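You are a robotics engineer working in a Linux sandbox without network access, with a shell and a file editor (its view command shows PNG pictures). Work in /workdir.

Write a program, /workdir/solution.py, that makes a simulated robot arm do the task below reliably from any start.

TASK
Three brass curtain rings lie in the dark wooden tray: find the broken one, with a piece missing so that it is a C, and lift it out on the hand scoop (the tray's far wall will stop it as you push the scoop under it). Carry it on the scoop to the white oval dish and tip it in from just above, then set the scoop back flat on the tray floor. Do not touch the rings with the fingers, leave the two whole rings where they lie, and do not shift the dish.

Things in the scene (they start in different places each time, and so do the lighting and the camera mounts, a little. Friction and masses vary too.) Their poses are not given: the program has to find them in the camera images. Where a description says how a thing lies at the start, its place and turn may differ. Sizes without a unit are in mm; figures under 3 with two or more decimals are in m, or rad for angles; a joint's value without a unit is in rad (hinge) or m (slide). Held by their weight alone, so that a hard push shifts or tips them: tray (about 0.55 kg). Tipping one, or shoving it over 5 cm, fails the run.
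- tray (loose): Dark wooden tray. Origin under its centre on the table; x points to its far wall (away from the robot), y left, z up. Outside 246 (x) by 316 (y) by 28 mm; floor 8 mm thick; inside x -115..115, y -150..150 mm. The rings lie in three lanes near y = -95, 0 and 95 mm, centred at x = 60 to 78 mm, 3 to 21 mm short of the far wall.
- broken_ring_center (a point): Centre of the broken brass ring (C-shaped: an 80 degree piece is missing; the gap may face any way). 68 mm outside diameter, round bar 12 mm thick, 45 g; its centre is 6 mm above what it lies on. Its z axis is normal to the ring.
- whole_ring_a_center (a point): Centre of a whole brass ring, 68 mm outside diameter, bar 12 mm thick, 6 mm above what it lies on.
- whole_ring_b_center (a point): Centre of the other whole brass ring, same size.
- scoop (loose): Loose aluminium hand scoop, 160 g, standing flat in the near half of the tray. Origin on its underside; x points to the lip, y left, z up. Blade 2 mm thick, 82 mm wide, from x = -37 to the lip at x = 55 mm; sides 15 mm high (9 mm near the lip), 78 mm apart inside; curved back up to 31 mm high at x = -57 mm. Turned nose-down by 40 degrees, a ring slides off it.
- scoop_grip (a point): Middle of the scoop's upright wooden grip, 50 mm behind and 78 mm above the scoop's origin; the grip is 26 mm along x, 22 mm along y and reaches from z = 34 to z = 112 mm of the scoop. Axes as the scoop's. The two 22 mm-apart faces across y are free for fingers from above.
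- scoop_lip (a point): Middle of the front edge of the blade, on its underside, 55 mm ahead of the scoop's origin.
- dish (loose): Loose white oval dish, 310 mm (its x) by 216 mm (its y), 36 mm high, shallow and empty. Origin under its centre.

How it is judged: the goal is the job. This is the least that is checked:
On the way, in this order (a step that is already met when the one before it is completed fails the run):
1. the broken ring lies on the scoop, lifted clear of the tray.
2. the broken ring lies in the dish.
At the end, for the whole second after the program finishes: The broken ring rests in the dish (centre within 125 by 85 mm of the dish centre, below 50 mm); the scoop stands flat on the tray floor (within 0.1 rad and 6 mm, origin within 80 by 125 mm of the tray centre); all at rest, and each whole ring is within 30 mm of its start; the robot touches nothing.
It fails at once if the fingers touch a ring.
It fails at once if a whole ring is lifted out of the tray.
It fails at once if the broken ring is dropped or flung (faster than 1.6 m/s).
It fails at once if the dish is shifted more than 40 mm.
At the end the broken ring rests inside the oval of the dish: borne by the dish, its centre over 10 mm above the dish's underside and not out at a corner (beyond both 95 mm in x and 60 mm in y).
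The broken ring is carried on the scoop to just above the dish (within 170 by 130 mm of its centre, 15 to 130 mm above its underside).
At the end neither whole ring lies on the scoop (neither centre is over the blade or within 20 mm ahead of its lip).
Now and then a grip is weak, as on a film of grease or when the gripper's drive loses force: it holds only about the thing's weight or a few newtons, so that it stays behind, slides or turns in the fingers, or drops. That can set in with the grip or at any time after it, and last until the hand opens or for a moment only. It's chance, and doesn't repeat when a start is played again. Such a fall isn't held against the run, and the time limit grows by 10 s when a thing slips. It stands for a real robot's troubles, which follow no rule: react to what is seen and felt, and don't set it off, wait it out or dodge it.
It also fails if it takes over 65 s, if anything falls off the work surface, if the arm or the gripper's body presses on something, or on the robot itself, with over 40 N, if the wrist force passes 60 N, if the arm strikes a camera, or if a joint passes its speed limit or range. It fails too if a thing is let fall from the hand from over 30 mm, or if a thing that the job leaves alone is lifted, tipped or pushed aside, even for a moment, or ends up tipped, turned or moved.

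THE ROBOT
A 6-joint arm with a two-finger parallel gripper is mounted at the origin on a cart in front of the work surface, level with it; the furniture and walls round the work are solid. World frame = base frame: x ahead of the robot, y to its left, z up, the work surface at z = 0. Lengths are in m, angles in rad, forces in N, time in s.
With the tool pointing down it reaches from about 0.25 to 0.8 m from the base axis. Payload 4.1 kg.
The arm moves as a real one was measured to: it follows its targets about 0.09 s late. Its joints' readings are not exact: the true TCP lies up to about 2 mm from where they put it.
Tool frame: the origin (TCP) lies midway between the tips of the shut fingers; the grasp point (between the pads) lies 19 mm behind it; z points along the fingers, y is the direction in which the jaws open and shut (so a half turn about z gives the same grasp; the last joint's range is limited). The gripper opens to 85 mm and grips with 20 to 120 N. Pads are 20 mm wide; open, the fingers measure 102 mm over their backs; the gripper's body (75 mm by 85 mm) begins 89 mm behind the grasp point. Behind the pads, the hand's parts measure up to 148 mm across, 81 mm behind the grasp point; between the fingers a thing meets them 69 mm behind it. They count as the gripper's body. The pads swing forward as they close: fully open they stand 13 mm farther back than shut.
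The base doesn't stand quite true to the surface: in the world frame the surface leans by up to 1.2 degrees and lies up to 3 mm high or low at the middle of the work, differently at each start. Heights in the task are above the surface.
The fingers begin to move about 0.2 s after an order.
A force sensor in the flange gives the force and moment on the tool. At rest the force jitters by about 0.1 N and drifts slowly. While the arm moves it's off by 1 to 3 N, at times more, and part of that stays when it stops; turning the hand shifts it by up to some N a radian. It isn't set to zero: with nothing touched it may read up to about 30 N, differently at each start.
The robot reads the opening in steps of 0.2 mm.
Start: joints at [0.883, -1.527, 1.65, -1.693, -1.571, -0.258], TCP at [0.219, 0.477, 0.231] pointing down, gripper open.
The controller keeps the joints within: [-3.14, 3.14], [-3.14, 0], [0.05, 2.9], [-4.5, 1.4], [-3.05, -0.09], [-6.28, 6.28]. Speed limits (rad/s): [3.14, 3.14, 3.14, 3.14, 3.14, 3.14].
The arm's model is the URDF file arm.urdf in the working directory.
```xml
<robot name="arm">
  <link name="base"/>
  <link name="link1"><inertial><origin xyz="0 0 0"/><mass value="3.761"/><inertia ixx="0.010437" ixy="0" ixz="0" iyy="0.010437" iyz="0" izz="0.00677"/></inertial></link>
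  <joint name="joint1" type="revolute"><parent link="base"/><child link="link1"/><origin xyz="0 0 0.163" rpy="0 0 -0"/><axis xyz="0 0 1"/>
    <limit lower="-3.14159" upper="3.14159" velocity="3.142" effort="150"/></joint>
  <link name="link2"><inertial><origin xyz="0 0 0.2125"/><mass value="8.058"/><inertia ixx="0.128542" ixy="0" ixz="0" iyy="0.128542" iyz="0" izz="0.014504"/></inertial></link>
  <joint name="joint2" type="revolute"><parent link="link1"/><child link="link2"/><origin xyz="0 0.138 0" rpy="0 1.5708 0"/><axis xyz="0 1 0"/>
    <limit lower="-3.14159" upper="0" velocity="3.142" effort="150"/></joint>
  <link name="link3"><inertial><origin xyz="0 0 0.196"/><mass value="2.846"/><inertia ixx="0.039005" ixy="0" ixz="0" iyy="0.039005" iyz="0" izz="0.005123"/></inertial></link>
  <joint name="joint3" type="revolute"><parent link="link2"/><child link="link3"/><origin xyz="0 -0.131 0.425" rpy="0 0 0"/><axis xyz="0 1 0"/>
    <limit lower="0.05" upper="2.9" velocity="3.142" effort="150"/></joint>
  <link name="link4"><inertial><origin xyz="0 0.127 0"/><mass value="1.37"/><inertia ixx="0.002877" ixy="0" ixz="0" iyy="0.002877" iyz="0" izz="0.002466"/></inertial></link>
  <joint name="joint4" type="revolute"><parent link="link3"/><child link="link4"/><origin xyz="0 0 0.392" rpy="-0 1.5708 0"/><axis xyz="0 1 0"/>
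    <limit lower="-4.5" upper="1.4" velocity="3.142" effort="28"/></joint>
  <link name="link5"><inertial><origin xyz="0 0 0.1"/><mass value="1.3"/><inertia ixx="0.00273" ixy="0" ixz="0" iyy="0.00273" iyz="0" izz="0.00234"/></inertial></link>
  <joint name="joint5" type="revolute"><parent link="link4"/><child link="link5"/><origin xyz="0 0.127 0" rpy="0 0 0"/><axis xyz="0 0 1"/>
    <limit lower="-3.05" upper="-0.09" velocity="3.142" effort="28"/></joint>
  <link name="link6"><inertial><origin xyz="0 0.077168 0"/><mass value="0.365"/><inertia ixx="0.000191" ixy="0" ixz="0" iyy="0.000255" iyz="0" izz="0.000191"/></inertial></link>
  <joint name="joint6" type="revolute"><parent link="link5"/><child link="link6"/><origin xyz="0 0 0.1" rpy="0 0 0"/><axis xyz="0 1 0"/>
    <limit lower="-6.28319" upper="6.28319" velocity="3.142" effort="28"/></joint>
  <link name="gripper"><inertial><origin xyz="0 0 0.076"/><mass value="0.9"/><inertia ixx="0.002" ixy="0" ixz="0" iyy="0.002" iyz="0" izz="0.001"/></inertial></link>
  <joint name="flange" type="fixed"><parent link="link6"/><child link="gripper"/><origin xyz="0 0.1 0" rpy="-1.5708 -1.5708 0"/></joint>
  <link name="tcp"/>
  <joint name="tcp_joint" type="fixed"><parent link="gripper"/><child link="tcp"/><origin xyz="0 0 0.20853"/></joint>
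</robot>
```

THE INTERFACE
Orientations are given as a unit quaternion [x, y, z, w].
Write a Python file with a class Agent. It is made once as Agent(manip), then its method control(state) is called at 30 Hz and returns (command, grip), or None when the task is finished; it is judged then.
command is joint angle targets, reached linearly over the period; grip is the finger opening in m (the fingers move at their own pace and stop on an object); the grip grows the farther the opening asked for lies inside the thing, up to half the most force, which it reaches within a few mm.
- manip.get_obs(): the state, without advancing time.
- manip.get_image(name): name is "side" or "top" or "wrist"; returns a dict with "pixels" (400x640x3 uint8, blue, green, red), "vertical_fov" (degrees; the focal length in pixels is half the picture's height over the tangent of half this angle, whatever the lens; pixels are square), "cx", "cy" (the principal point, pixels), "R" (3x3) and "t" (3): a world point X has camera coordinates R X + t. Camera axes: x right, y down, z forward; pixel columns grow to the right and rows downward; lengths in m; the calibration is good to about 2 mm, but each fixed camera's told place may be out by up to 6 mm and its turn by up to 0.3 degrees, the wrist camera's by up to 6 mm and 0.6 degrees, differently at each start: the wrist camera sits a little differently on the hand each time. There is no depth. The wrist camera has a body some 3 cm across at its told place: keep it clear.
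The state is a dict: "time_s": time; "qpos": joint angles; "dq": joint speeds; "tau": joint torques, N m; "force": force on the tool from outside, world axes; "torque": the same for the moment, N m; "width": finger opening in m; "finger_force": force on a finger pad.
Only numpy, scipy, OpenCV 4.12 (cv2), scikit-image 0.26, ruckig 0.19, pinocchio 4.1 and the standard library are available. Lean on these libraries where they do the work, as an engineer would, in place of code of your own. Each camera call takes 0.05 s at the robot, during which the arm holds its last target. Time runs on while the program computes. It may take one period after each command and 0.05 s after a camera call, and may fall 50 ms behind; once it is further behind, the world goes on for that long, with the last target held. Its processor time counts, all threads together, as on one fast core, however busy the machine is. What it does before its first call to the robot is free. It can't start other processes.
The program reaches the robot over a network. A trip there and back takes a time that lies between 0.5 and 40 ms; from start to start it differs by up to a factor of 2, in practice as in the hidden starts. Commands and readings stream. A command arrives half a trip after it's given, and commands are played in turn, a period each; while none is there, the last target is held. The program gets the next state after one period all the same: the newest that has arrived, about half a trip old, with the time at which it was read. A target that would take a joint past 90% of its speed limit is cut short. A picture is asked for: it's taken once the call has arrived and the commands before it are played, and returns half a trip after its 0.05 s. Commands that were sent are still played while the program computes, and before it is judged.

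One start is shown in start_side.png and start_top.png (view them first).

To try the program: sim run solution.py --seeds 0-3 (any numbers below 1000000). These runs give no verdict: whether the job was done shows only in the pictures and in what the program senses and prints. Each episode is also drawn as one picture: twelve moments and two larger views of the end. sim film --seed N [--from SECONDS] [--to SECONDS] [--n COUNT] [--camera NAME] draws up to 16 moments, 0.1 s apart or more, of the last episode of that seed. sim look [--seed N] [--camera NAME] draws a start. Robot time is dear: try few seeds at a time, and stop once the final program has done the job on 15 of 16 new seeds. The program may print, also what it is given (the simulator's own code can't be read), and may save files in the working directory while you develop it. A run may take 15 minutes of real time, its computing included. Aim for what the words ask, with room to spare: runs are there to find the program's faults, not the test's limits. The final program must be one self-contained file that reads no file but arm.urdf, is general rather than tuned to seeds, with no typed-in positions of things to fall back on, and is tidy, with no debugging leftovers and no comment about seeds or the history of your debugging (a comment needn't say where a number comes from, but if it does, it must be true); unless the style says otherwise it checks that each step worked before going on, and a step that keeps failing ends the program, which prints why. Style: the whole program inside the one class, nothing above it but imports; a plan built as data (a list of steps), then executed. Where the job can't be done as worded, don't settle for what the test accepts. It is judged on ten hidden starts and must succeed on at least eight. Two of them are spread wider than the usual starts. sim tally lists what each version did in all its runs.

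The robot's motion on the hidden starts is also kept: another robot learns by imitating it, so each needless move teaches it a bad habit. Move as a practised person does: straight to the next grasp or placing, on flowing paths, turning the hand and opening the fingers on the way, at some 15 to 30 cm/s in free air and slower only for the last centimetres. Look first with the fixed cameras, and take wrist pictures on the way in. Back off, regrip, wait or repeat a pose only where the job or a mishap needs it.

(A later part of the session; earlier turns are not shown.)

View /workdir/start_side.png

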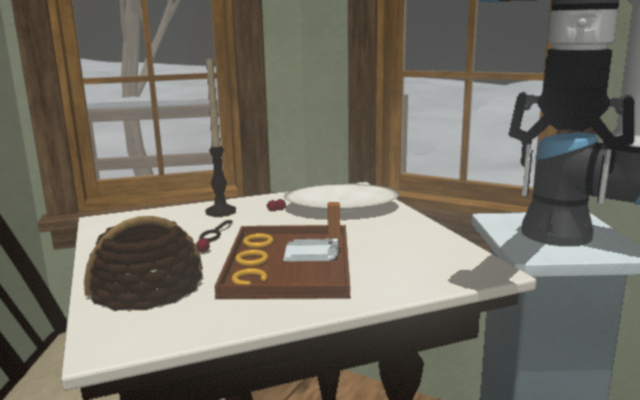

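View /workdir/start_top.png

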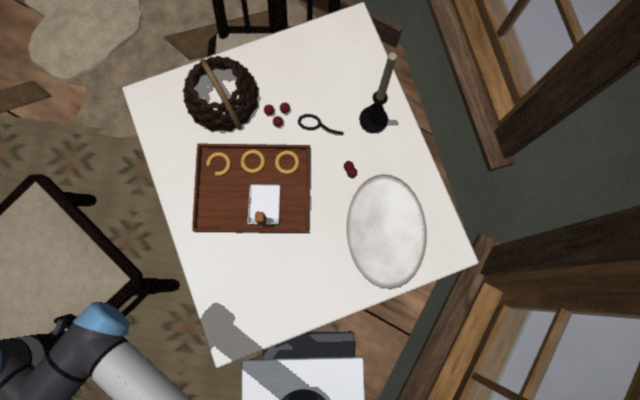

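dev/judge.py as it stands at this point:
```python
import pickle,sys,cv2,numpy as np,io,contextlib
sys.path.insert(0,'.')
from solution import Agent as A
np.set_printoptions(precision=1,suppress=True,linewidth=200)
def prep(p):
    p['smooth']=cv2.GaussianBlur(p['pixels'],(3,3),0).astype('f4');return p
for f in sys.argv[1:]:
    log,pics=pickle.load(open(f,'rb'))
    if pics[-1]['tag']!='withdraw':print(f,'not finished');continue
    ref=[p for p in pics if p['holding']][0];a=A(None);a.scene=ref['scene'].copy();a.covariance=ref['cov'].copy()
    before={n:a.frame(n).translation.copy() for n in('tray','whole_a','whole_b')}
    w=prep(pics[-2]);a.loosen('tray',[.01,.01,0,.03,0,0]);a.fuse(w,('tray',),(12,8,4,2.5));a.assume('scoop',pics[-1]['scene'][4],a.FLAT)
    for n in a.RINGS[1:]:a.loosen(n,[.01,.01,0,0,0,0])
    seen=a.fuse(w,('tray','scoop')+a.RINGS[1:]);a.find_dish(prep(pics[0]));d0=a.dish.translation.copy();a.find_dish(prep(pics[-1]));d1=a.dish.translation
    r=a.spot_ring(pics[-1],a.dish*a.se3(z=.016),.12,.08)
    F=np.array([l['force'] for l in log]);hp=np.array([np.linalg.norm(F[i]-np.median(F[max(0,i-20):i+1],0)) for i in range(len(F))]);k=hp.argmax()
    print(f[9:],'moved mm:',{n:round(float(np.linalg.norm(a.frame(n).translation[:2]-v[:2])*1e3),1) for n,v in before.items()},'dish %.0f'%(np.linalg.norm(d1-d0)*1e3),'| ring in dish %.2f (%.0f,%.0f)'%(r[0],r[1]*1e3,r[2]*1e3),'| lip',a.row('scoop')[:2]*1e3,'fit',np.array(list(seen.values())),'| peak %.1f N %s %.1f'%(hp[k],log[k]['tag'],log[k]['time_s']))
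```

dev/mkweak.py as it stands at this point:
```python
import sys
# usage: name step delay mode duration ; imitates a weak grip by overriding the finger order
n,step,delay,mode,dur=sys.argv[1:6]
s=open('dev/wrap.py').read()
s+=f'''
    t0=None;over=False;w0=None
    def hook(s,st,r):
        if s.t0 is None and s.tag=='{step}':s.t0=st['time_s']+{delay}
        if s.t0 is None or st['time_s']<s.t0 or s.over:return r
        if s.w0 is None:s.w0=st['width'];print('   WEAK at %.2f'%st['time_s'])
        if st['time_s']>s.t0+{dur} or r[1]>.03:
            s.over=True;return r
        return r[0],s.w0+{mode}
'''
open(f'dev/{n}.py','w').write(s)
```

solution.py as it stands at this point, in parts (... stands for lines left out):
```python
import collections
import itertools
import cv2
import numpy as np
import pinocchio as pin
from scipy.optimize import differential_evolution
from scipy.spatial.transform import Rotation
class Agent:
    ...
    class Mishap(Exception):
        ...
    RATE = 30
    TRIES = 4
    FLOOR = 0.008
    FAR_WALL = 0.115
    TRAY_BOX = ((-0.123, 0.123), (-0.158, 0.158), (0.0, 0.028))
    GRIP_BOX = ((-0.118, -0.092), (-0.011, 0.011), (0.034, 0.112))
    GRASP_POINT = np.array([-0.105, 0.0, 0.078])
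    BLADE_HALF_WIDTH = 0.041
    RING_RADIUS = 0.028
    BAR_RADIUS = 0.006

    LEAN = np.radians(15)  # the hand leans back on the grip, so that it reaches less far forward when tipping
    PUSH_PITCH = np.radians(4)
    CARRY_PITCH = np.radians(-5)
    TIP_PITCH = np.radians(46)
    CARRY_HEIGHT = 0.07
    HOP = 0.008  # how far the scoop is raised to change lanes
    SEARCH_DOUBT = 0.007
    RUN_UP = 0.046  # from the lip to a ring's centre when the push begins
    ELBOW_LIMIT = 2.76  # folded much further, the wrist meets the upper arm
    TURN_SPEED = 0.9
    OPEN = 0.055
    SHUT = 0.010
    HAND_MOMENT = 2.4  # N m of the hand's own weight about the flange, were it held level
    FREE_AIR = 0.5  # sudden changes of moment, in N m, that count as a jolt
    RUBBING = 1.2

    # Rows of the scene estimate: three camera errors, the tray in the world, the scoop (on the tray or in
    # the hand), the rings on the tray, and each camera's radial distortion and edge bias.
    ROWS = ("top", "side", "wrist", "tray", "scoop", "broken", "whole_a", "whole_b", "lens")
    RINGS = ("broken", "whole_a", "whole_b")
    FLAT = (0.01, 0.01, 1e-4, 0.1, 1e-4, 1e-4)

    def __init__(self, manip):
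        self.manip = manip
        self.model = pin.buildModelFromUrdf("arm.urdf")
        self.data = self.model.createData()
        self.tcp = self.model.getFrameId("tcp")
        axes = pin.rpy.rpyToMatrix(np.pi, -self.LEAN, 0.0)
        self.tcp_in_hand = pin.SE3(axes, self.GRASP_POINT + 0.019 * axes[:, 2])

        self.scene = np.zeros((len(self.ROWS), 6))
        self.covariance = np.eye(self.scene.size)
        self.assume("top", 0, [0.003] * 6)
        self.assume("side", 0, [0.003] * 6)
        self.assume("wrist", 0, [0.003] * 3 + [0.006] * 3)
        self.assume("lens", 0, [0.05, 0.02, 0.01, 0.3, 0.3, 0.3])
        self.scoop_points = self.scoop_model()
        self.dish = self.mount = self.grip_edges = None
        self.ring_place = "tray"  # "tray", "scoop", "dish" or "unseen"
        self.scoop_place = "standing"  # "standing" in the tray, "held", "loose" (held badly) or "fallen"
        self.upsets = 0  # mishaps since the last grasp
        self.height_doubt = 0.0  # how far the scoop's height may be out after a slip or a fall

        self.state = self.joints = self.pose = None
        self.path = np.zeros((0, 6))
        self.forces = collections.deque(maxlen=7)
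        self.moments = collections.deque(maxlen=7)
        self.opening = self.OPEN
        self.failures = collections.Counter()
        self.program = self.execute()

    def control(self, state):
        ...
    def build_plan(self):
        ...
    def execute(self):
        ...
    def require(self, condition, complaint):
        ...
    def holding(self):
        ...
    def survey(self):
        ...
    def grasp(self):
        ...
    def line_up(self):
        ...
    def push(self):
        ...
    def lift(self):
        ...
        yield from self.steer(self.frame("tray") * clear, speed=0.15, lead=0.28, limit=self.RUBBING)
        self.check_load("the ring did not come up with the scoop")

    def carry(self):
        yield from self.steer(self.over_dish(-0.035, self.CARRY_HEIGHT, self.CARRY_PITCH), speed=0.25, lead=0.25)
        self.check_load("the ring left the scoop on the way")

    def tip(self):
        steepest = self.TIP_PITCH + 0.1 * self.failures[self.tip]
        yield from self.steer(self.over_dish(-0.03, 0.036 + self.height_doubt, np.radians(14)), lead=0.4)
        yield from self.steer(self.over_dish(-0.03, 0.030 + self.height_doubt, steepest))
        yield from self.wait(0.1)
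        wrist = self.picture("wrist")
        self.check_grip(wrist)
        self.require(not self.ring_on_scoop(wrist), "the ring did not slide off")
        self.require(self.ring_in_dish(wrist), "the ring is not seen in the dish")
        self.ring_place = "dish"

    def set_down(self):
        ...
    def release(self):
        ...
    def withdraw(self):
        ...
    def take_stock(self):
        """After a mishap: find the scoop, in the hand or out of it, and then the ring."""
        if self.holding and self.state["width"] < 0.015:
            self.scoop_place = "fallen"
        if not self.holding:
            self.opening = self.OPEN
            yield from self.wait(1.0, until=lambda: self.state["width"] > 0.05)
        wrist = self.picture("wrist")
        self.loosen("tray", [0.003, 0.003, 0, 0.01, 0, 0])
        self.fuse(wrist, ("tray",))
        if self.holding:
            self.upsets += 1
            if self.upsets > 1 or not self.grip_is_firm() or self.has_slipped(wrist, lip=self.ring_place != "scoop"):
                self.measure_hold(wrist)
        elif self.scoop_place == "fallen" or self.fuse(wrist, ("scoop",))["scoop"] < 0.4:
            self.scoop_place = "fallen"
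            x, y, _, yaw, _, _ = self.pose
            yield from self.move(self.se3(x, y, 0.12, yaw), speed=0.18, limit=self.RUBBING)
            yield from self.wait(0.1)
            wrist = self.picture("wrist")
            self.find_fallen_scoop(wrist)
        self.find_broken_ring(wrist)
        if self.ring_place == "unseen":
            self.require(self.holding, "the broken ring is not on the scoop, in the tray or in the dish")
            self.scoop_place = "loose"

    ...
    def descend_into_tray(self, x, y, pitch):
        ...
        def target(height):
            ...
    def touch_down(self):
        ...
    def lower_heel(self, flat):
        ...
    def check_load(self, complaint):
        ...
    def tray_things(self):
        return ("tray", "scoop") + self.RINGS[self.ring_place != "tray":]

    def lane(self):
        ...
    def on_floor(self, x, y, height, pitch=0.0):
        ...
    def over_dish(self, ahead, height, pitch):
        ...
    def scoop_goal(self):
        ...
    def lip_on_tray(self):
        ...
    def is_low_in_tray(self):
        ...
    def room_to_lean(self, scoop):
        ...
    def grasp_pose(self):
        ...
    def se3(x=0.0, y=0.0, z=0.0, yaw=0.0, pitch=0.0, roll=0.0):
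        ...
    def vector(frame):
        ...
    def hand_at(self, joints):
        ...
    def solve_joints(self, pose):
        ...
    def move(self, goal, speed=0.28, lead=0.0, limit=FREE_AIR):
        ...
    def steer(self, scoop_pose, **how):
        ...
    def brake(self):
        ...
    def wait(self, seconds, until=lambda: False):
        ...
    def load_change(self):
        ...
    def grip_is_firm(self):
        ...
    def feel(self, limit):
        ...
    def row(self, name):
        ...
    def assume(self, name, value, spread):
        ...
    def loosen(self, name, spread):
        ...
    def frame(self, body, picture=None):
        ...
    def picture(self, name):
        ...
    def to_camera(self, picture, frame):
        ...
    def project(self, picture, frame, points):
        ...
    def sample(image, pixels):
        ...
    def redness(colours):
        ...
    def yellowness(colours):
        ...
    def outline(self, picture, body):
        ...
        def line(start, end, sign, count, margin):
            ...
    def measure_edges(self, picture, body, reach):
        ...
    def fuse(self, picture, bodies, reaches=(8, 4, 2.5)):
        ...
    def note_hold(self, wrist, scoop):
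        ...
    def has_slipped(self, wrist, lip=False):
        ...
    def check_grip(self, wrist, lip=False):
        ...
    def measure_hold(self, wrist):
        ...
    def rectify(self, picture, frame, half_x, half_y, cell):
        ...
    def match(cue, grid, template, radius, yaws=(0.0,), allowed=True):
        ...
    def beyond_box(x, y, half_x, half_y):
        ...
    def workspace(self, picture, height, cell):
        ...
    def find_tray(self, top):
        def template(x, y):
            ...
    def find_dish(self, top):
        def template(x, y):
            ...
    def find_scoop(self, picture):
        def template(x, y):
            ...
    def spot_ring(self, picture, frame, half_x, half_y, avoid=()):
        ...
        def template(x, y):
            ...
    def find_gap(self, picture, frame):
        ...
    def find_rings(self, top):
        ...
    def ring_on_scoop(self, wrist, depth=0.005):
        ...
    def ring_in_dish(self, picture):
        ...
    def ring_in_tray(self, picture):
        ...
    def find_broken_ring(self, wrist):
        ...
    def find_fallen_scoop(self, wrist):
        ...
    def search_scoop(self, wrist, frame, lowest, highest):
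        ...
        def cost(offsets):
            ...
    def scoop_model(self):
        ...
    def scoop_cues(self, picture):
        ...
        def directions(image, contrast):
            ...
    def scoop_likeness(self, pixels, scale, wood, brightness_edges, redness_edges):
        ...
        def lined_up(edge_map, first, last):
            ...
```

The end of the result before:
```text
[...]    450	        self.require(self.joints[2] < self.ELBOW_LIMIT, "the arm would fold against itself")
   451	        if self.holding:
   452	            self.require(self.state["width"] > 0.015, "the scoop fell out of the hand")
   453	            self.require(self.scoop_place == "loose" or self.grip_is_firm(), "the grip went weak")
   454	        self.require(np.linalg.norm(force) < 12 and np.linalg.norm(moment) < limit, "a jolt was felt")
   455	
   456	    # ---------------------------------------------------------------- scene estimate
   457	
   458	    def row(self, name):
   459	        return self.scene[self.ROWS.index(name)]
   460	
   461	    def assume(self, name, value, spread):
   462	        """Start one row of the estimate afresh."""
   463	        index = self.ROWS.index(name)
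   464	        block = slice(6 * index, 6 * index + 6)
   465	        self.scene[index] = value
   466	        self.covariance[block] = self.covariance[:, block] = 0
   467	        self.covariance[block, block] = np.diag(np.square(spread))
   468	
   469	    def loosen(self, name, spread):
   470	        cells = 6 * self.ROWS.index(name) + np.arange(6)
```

```bash
cd /workdir; python - <<'E'
s=open('solution.py').read()
def sub(a,b):
    global s
    assert s.count(a)==1,(a,s.count(a));s=s.replace(a,b)
sub('''            self.opening = self.OPEN
            yield from self.wait(1.0, until=lambda: self.state["width"] > 0.05)
''','''            self.opening = self.OPEN
            self.loosen("scoop", [0.003, 0.003, 0, 0.03, 0, 0])
            yield from self.wait(1.0, until=lambda: self.state["width"] > 0.05)
''')
sub('''    def tip(self):
''','''    def tip(self):
        """Sink into the dish while tilting, and draw the lip back a little from under the sliding ring."""
''')
sub("over_dish(-0.03, 0.036","over_dish(-0.025, 0.036");sub("over_dish(-0.03, 0.030","over_dish(-0.038, 0.031");sub("over_dish(-0.035, self.CARRY","over_dish(-0.03, self.CARRY")
sub("    SEARCH_DOUBT = 0.007\n","    SEARCH_DOUBT = 0.007  # allowance for error in a scoop pose found by searching\n")
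sub("    FREE_AIR = 0.5  # sudden changes of moment, in N m, that count as a jolt\n    RUBBING = 1.2\n","    FREE_AIR = 0.5  # the sudden change of moment, in N m, that counts as a jolt in free air\n    RUBBING = 1.2  # the same where contact is expected\n")
sub("    FLAT = (0.01, 0.01, 1e-4, 0.1, 1e-4, 1e-4)\n","    FLAT = (0.01, 0.01, 1e-4, 0.1, 1e-4, 1e-4)  # uncertainty of a scoop known to stand flat\n")
sub('''        return ("tray", "scoop") + self.RINGS[self.ring_place != "tray":]''','''        return ("tray", "scoop") + (self.RINGS if self.ring_place == "tray" else self.RINGS[1:])''')
open('solution.py','w').write(s)
m=open('dev/mkweak.py').read()
m=m.replace("open(f'dev/{n}.py'","""if len(sys.argv)>6:s+='''
    def control(s,st):
        if s.w0 is not None and not s.over and st['width']>.015:st=dict(st,finger_force=60.)
        return super().control(st)
'''.replace("super().control(st)","s.control0(st)");s=s.replace("    def control(s,st):\\n        r=","    def control0(s,st):\\n        r=")
open(f'dev/{n}.py'""")
open('dev/mkweak.py','w').write(m)
E
python dev/mkweak.py wa line_up 0.0 0.0017 30 g; python dev/mkweak.py wb set_down 0.9 0.00145 30 g; python dev/mkweak.py wc carry 0.1 0.00145 30 g; python dev/mkweak.py wd lift 0.0 0.0017 30 g
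(sim run dev/wa.py --seeds 14; sim run dev/wb.py --seeds 15; sim run dev/wc.py --seeds 16;  sim run dev/wd.py --seeds 17) | grep -v 'drawn\|1 run\|printed' | cut -c1-260; python dev/judge.py $(ls -t dev/runs/*.pkl | head -4)
```

```text
seed 14: ran (23.66 s, 0.33 s of it while the program computed)
  peaks (forces smoothed over 0.04 s; joint_speed as a share of its limit): {'wrist_N': 5.15, 'joint_speed': 0.4}
       WEAK at 4.47
    line_up: the tray floor was not felt
       hold [ 2.54  0.54  7.87  0.   -7.09  0.  ] loose
       6.9 stock: loose tray [ 2.54  0.54  7.87  0.   -7.09  0.  ]
       9.4 stock: standing tray [25.82 97.12  8.01 -0.8   0.   -0.  ]
    Done: the broken ring is in the dish and the scoop is back in the tray.
    dev/runs/r_562_844_21834.pkl dish [ 0.48 -0.36 -0.  ] tray [629.83  64.88  -1.75   8.32  -0.68  -0.43]
       fit0.81 fit0.84 TOUCH False -4.2 take:0.00 take:0.01 take:0.77 TOUCH False -11.3 fit0.69 take:0.00 take:0.00 take:0.78 fit0.91 TOUCH True -0.7 push:0.76 lift:0.81 carr:0.78 tip:0.07 tip:0.55 TOUCH True -0.2 fit0.75 with:0.74
       shifts 0.9(6)/4.4(14) 0.1(6)/0.2(14) 0.3(6) 0.3(6) 0.3(6) 0.0(6) 0.2(6)/0.3(14)
seed 15: ran (37.48 s, 2.27 s of it while the program computed)
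  peaks (forces smoothed over 0.04 s; joint_speed as a share of its limit): {'wrist_N': 8.07, 'joint_speed': 0.44}
       WEAK at 12.61
    set_down: the scoop slipped in the fingers
       hold [-12.03   0.76  30.56   0.   -12.58   0.  ] loose
       14.5 stock: loose dish [-12.03   0.76  30.56   0.   -12.58   0.  ]
       hold [-24.89   0.73  35.17   0.   -19.52   0.  ] loose
    withdraw: the scoop does not stand in the tray
       21.9 stock: fallen dish [ -16.72 -191.9    45.49  -10.9    -1.49  -16.87]
    grasp: the fingers got no firm hold of the grip
       27.4 stock: fallen dish [ -35.1  -308.53    5.28  -23.22   -0.1    -4.49]
       hold [ 8.14  0.14 -0.19  0.   -3.01  0.  ] held
    Done: the broken ring is in the dish and the scoop is back in the tray.
    dev/runs/r_418_929_21966.pkl dish [ 0.53 -0.35 -0.01] tray [560.12 163.68  -0.57   0.1   -0.1    0.95]
       fit0.88 fit0.79 TOUCH True -1.0 push:0.79 lift:0.79 carr:0.82 tip:0.07 tip:0.66 take:0.08 take:0.02 take:0.20 take:0.72 TOUCH False -11.0 fit0.00 fit0.00 take:0.01 take:0.05 take:0.19 take:0.72 take:0.01 take:0.78 TOUCH True -1.2 fit0.78 with:0.72
       shifts 0.2(6)/0.3(14) 0.4(6) 0.1(6) 0.1(6) 0.0(6) 6.0(6)/6.0(14) 6.0(6)/6.0(14)
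seed 16: ran (13.15 s, 0.33 s of it while the program computed)
  peaks (forces smoothed over 0.04 s; joint_speed as a share of its limit): {'wrist_N': 3.44, 'joint_speed': 0.2}
       WEAK at 7.83
    carry: a jolt was felt
       hold [-16.28   0.38 -61.17   0.     6.17   0.  ] loose
       8.8 stock: loose unseen [-16.28   0.38 -61.17   0.     6.17   0.  ]
    take_stock: the broken ring is not on the scoop, in the tray or in the dish
    take_stock: the broken ring is not on the scoop, in the tray or in the dish
    take_stock: the broken ring is not on the scoop, in the tray or in the dish
    take_stock: the broken ring is not on the scoop, in the tray or in the dish
    Giving up: take_stock failed 4 times.
    dev/runs/r_343_350_22033.pkl dish [ 0.57 -0.3   0.  ] tray [607.29  86.26  -0.27  -6.54  -0.02  -0.24]
       fit0.84 fit0.79 TOUCH True -1.0 push:0.79 lift:0.80 take:0.06 take:0.05 take:0.22 take:0.05 take:0.21 TOUCH True -2.6 fit0.69 take:0.06 take:0.05 take:0.22 take:0.05 take:0.21 fit0.74 take:0.06 take:0.05 take:0.22 take:0.04 take:0.21 fit0.79 take:0.06 t
       shifts 0.3(6)/0.3(14) 0.3(6) 0.0(6) 4.6(6)
seed 17: ran (20.95 s, 0.31 s of it while the program computed)
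  peaks (forces smoothed over 0.04 s; joint_speed as a share of its limit): {'wrist_N': 7.53, 'joint_speed': 0.4}
       WEAK at 6.98
    lift: the scoop slipped in the fingers
       hold [ 12.64   0.35 -54.24   0.     1.57   0.  ] loose
       8.0 stock: loose scoop [ 12.64   0.35 -54.24   0.     1.57   0.  ]
       10.5 stock: standing scoop [109.44 -91.25   8.01  -0.31  -0.     0.  ]
    Done: the broken ring is in the dish and the scoop is back in the tray.
    dev/runs/r_266_41_22117.pkl dish [ 0.53 -0.26 -0.  ] tray [554.55 133.33   2.65  -3.03  -0.33   0.84]
       fit0.77 fit0.79 TOUCH True -1.0 push:0.80 take:0.82 TOUCH False -11.1 fit0.74 take:0.82 fit0.74 lift:0.81 carr:0.79 tip:0.00 tip:0.55 TOUCH True -0.4 fit0.84 with:0.76
       shifts 0.6(6)/0.5(14) 0.5(6) 6.0(6) 6.0(6) 0.3(6) 0.2(6) 0.4(6) 0.0(6)/0.1(9)
r_266_41_22117.pkl moved mm: {'tray': 0.2, 'whole_a': 0.5, 'whole_b': 0.6} dish 0 | ring in dish 0.76 (26,-22) | lip [ 15.4 -60.2] fit [0.9 0.8 1.  1. ] | peak 10.1 N release 18.6
dev/runs/r_343_350_22033.pkl not finished
r_418_929_21966.pkl moved mm: {'tray': 1.0, 'whole_a': 2.3, 'whole_b': 2.0} dish 4 | ring in dish 0.71 (8,6) | lip [ 15.4 -62.4] fit [0.9 0.8 1.  1. ] | peak 8.9 N set_down 30.2
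r_562_844_21834.pkl moved mm: {'tray': 0.5, 'whole_a': 0.7, 'whole_b': 0.8} dish 0 | ring in dish 0.73 (0,-8) | lip [ 23.6 -60.5] fit [1.  0.8 1.  1. ] | peak 7.5 N release 21.2
```

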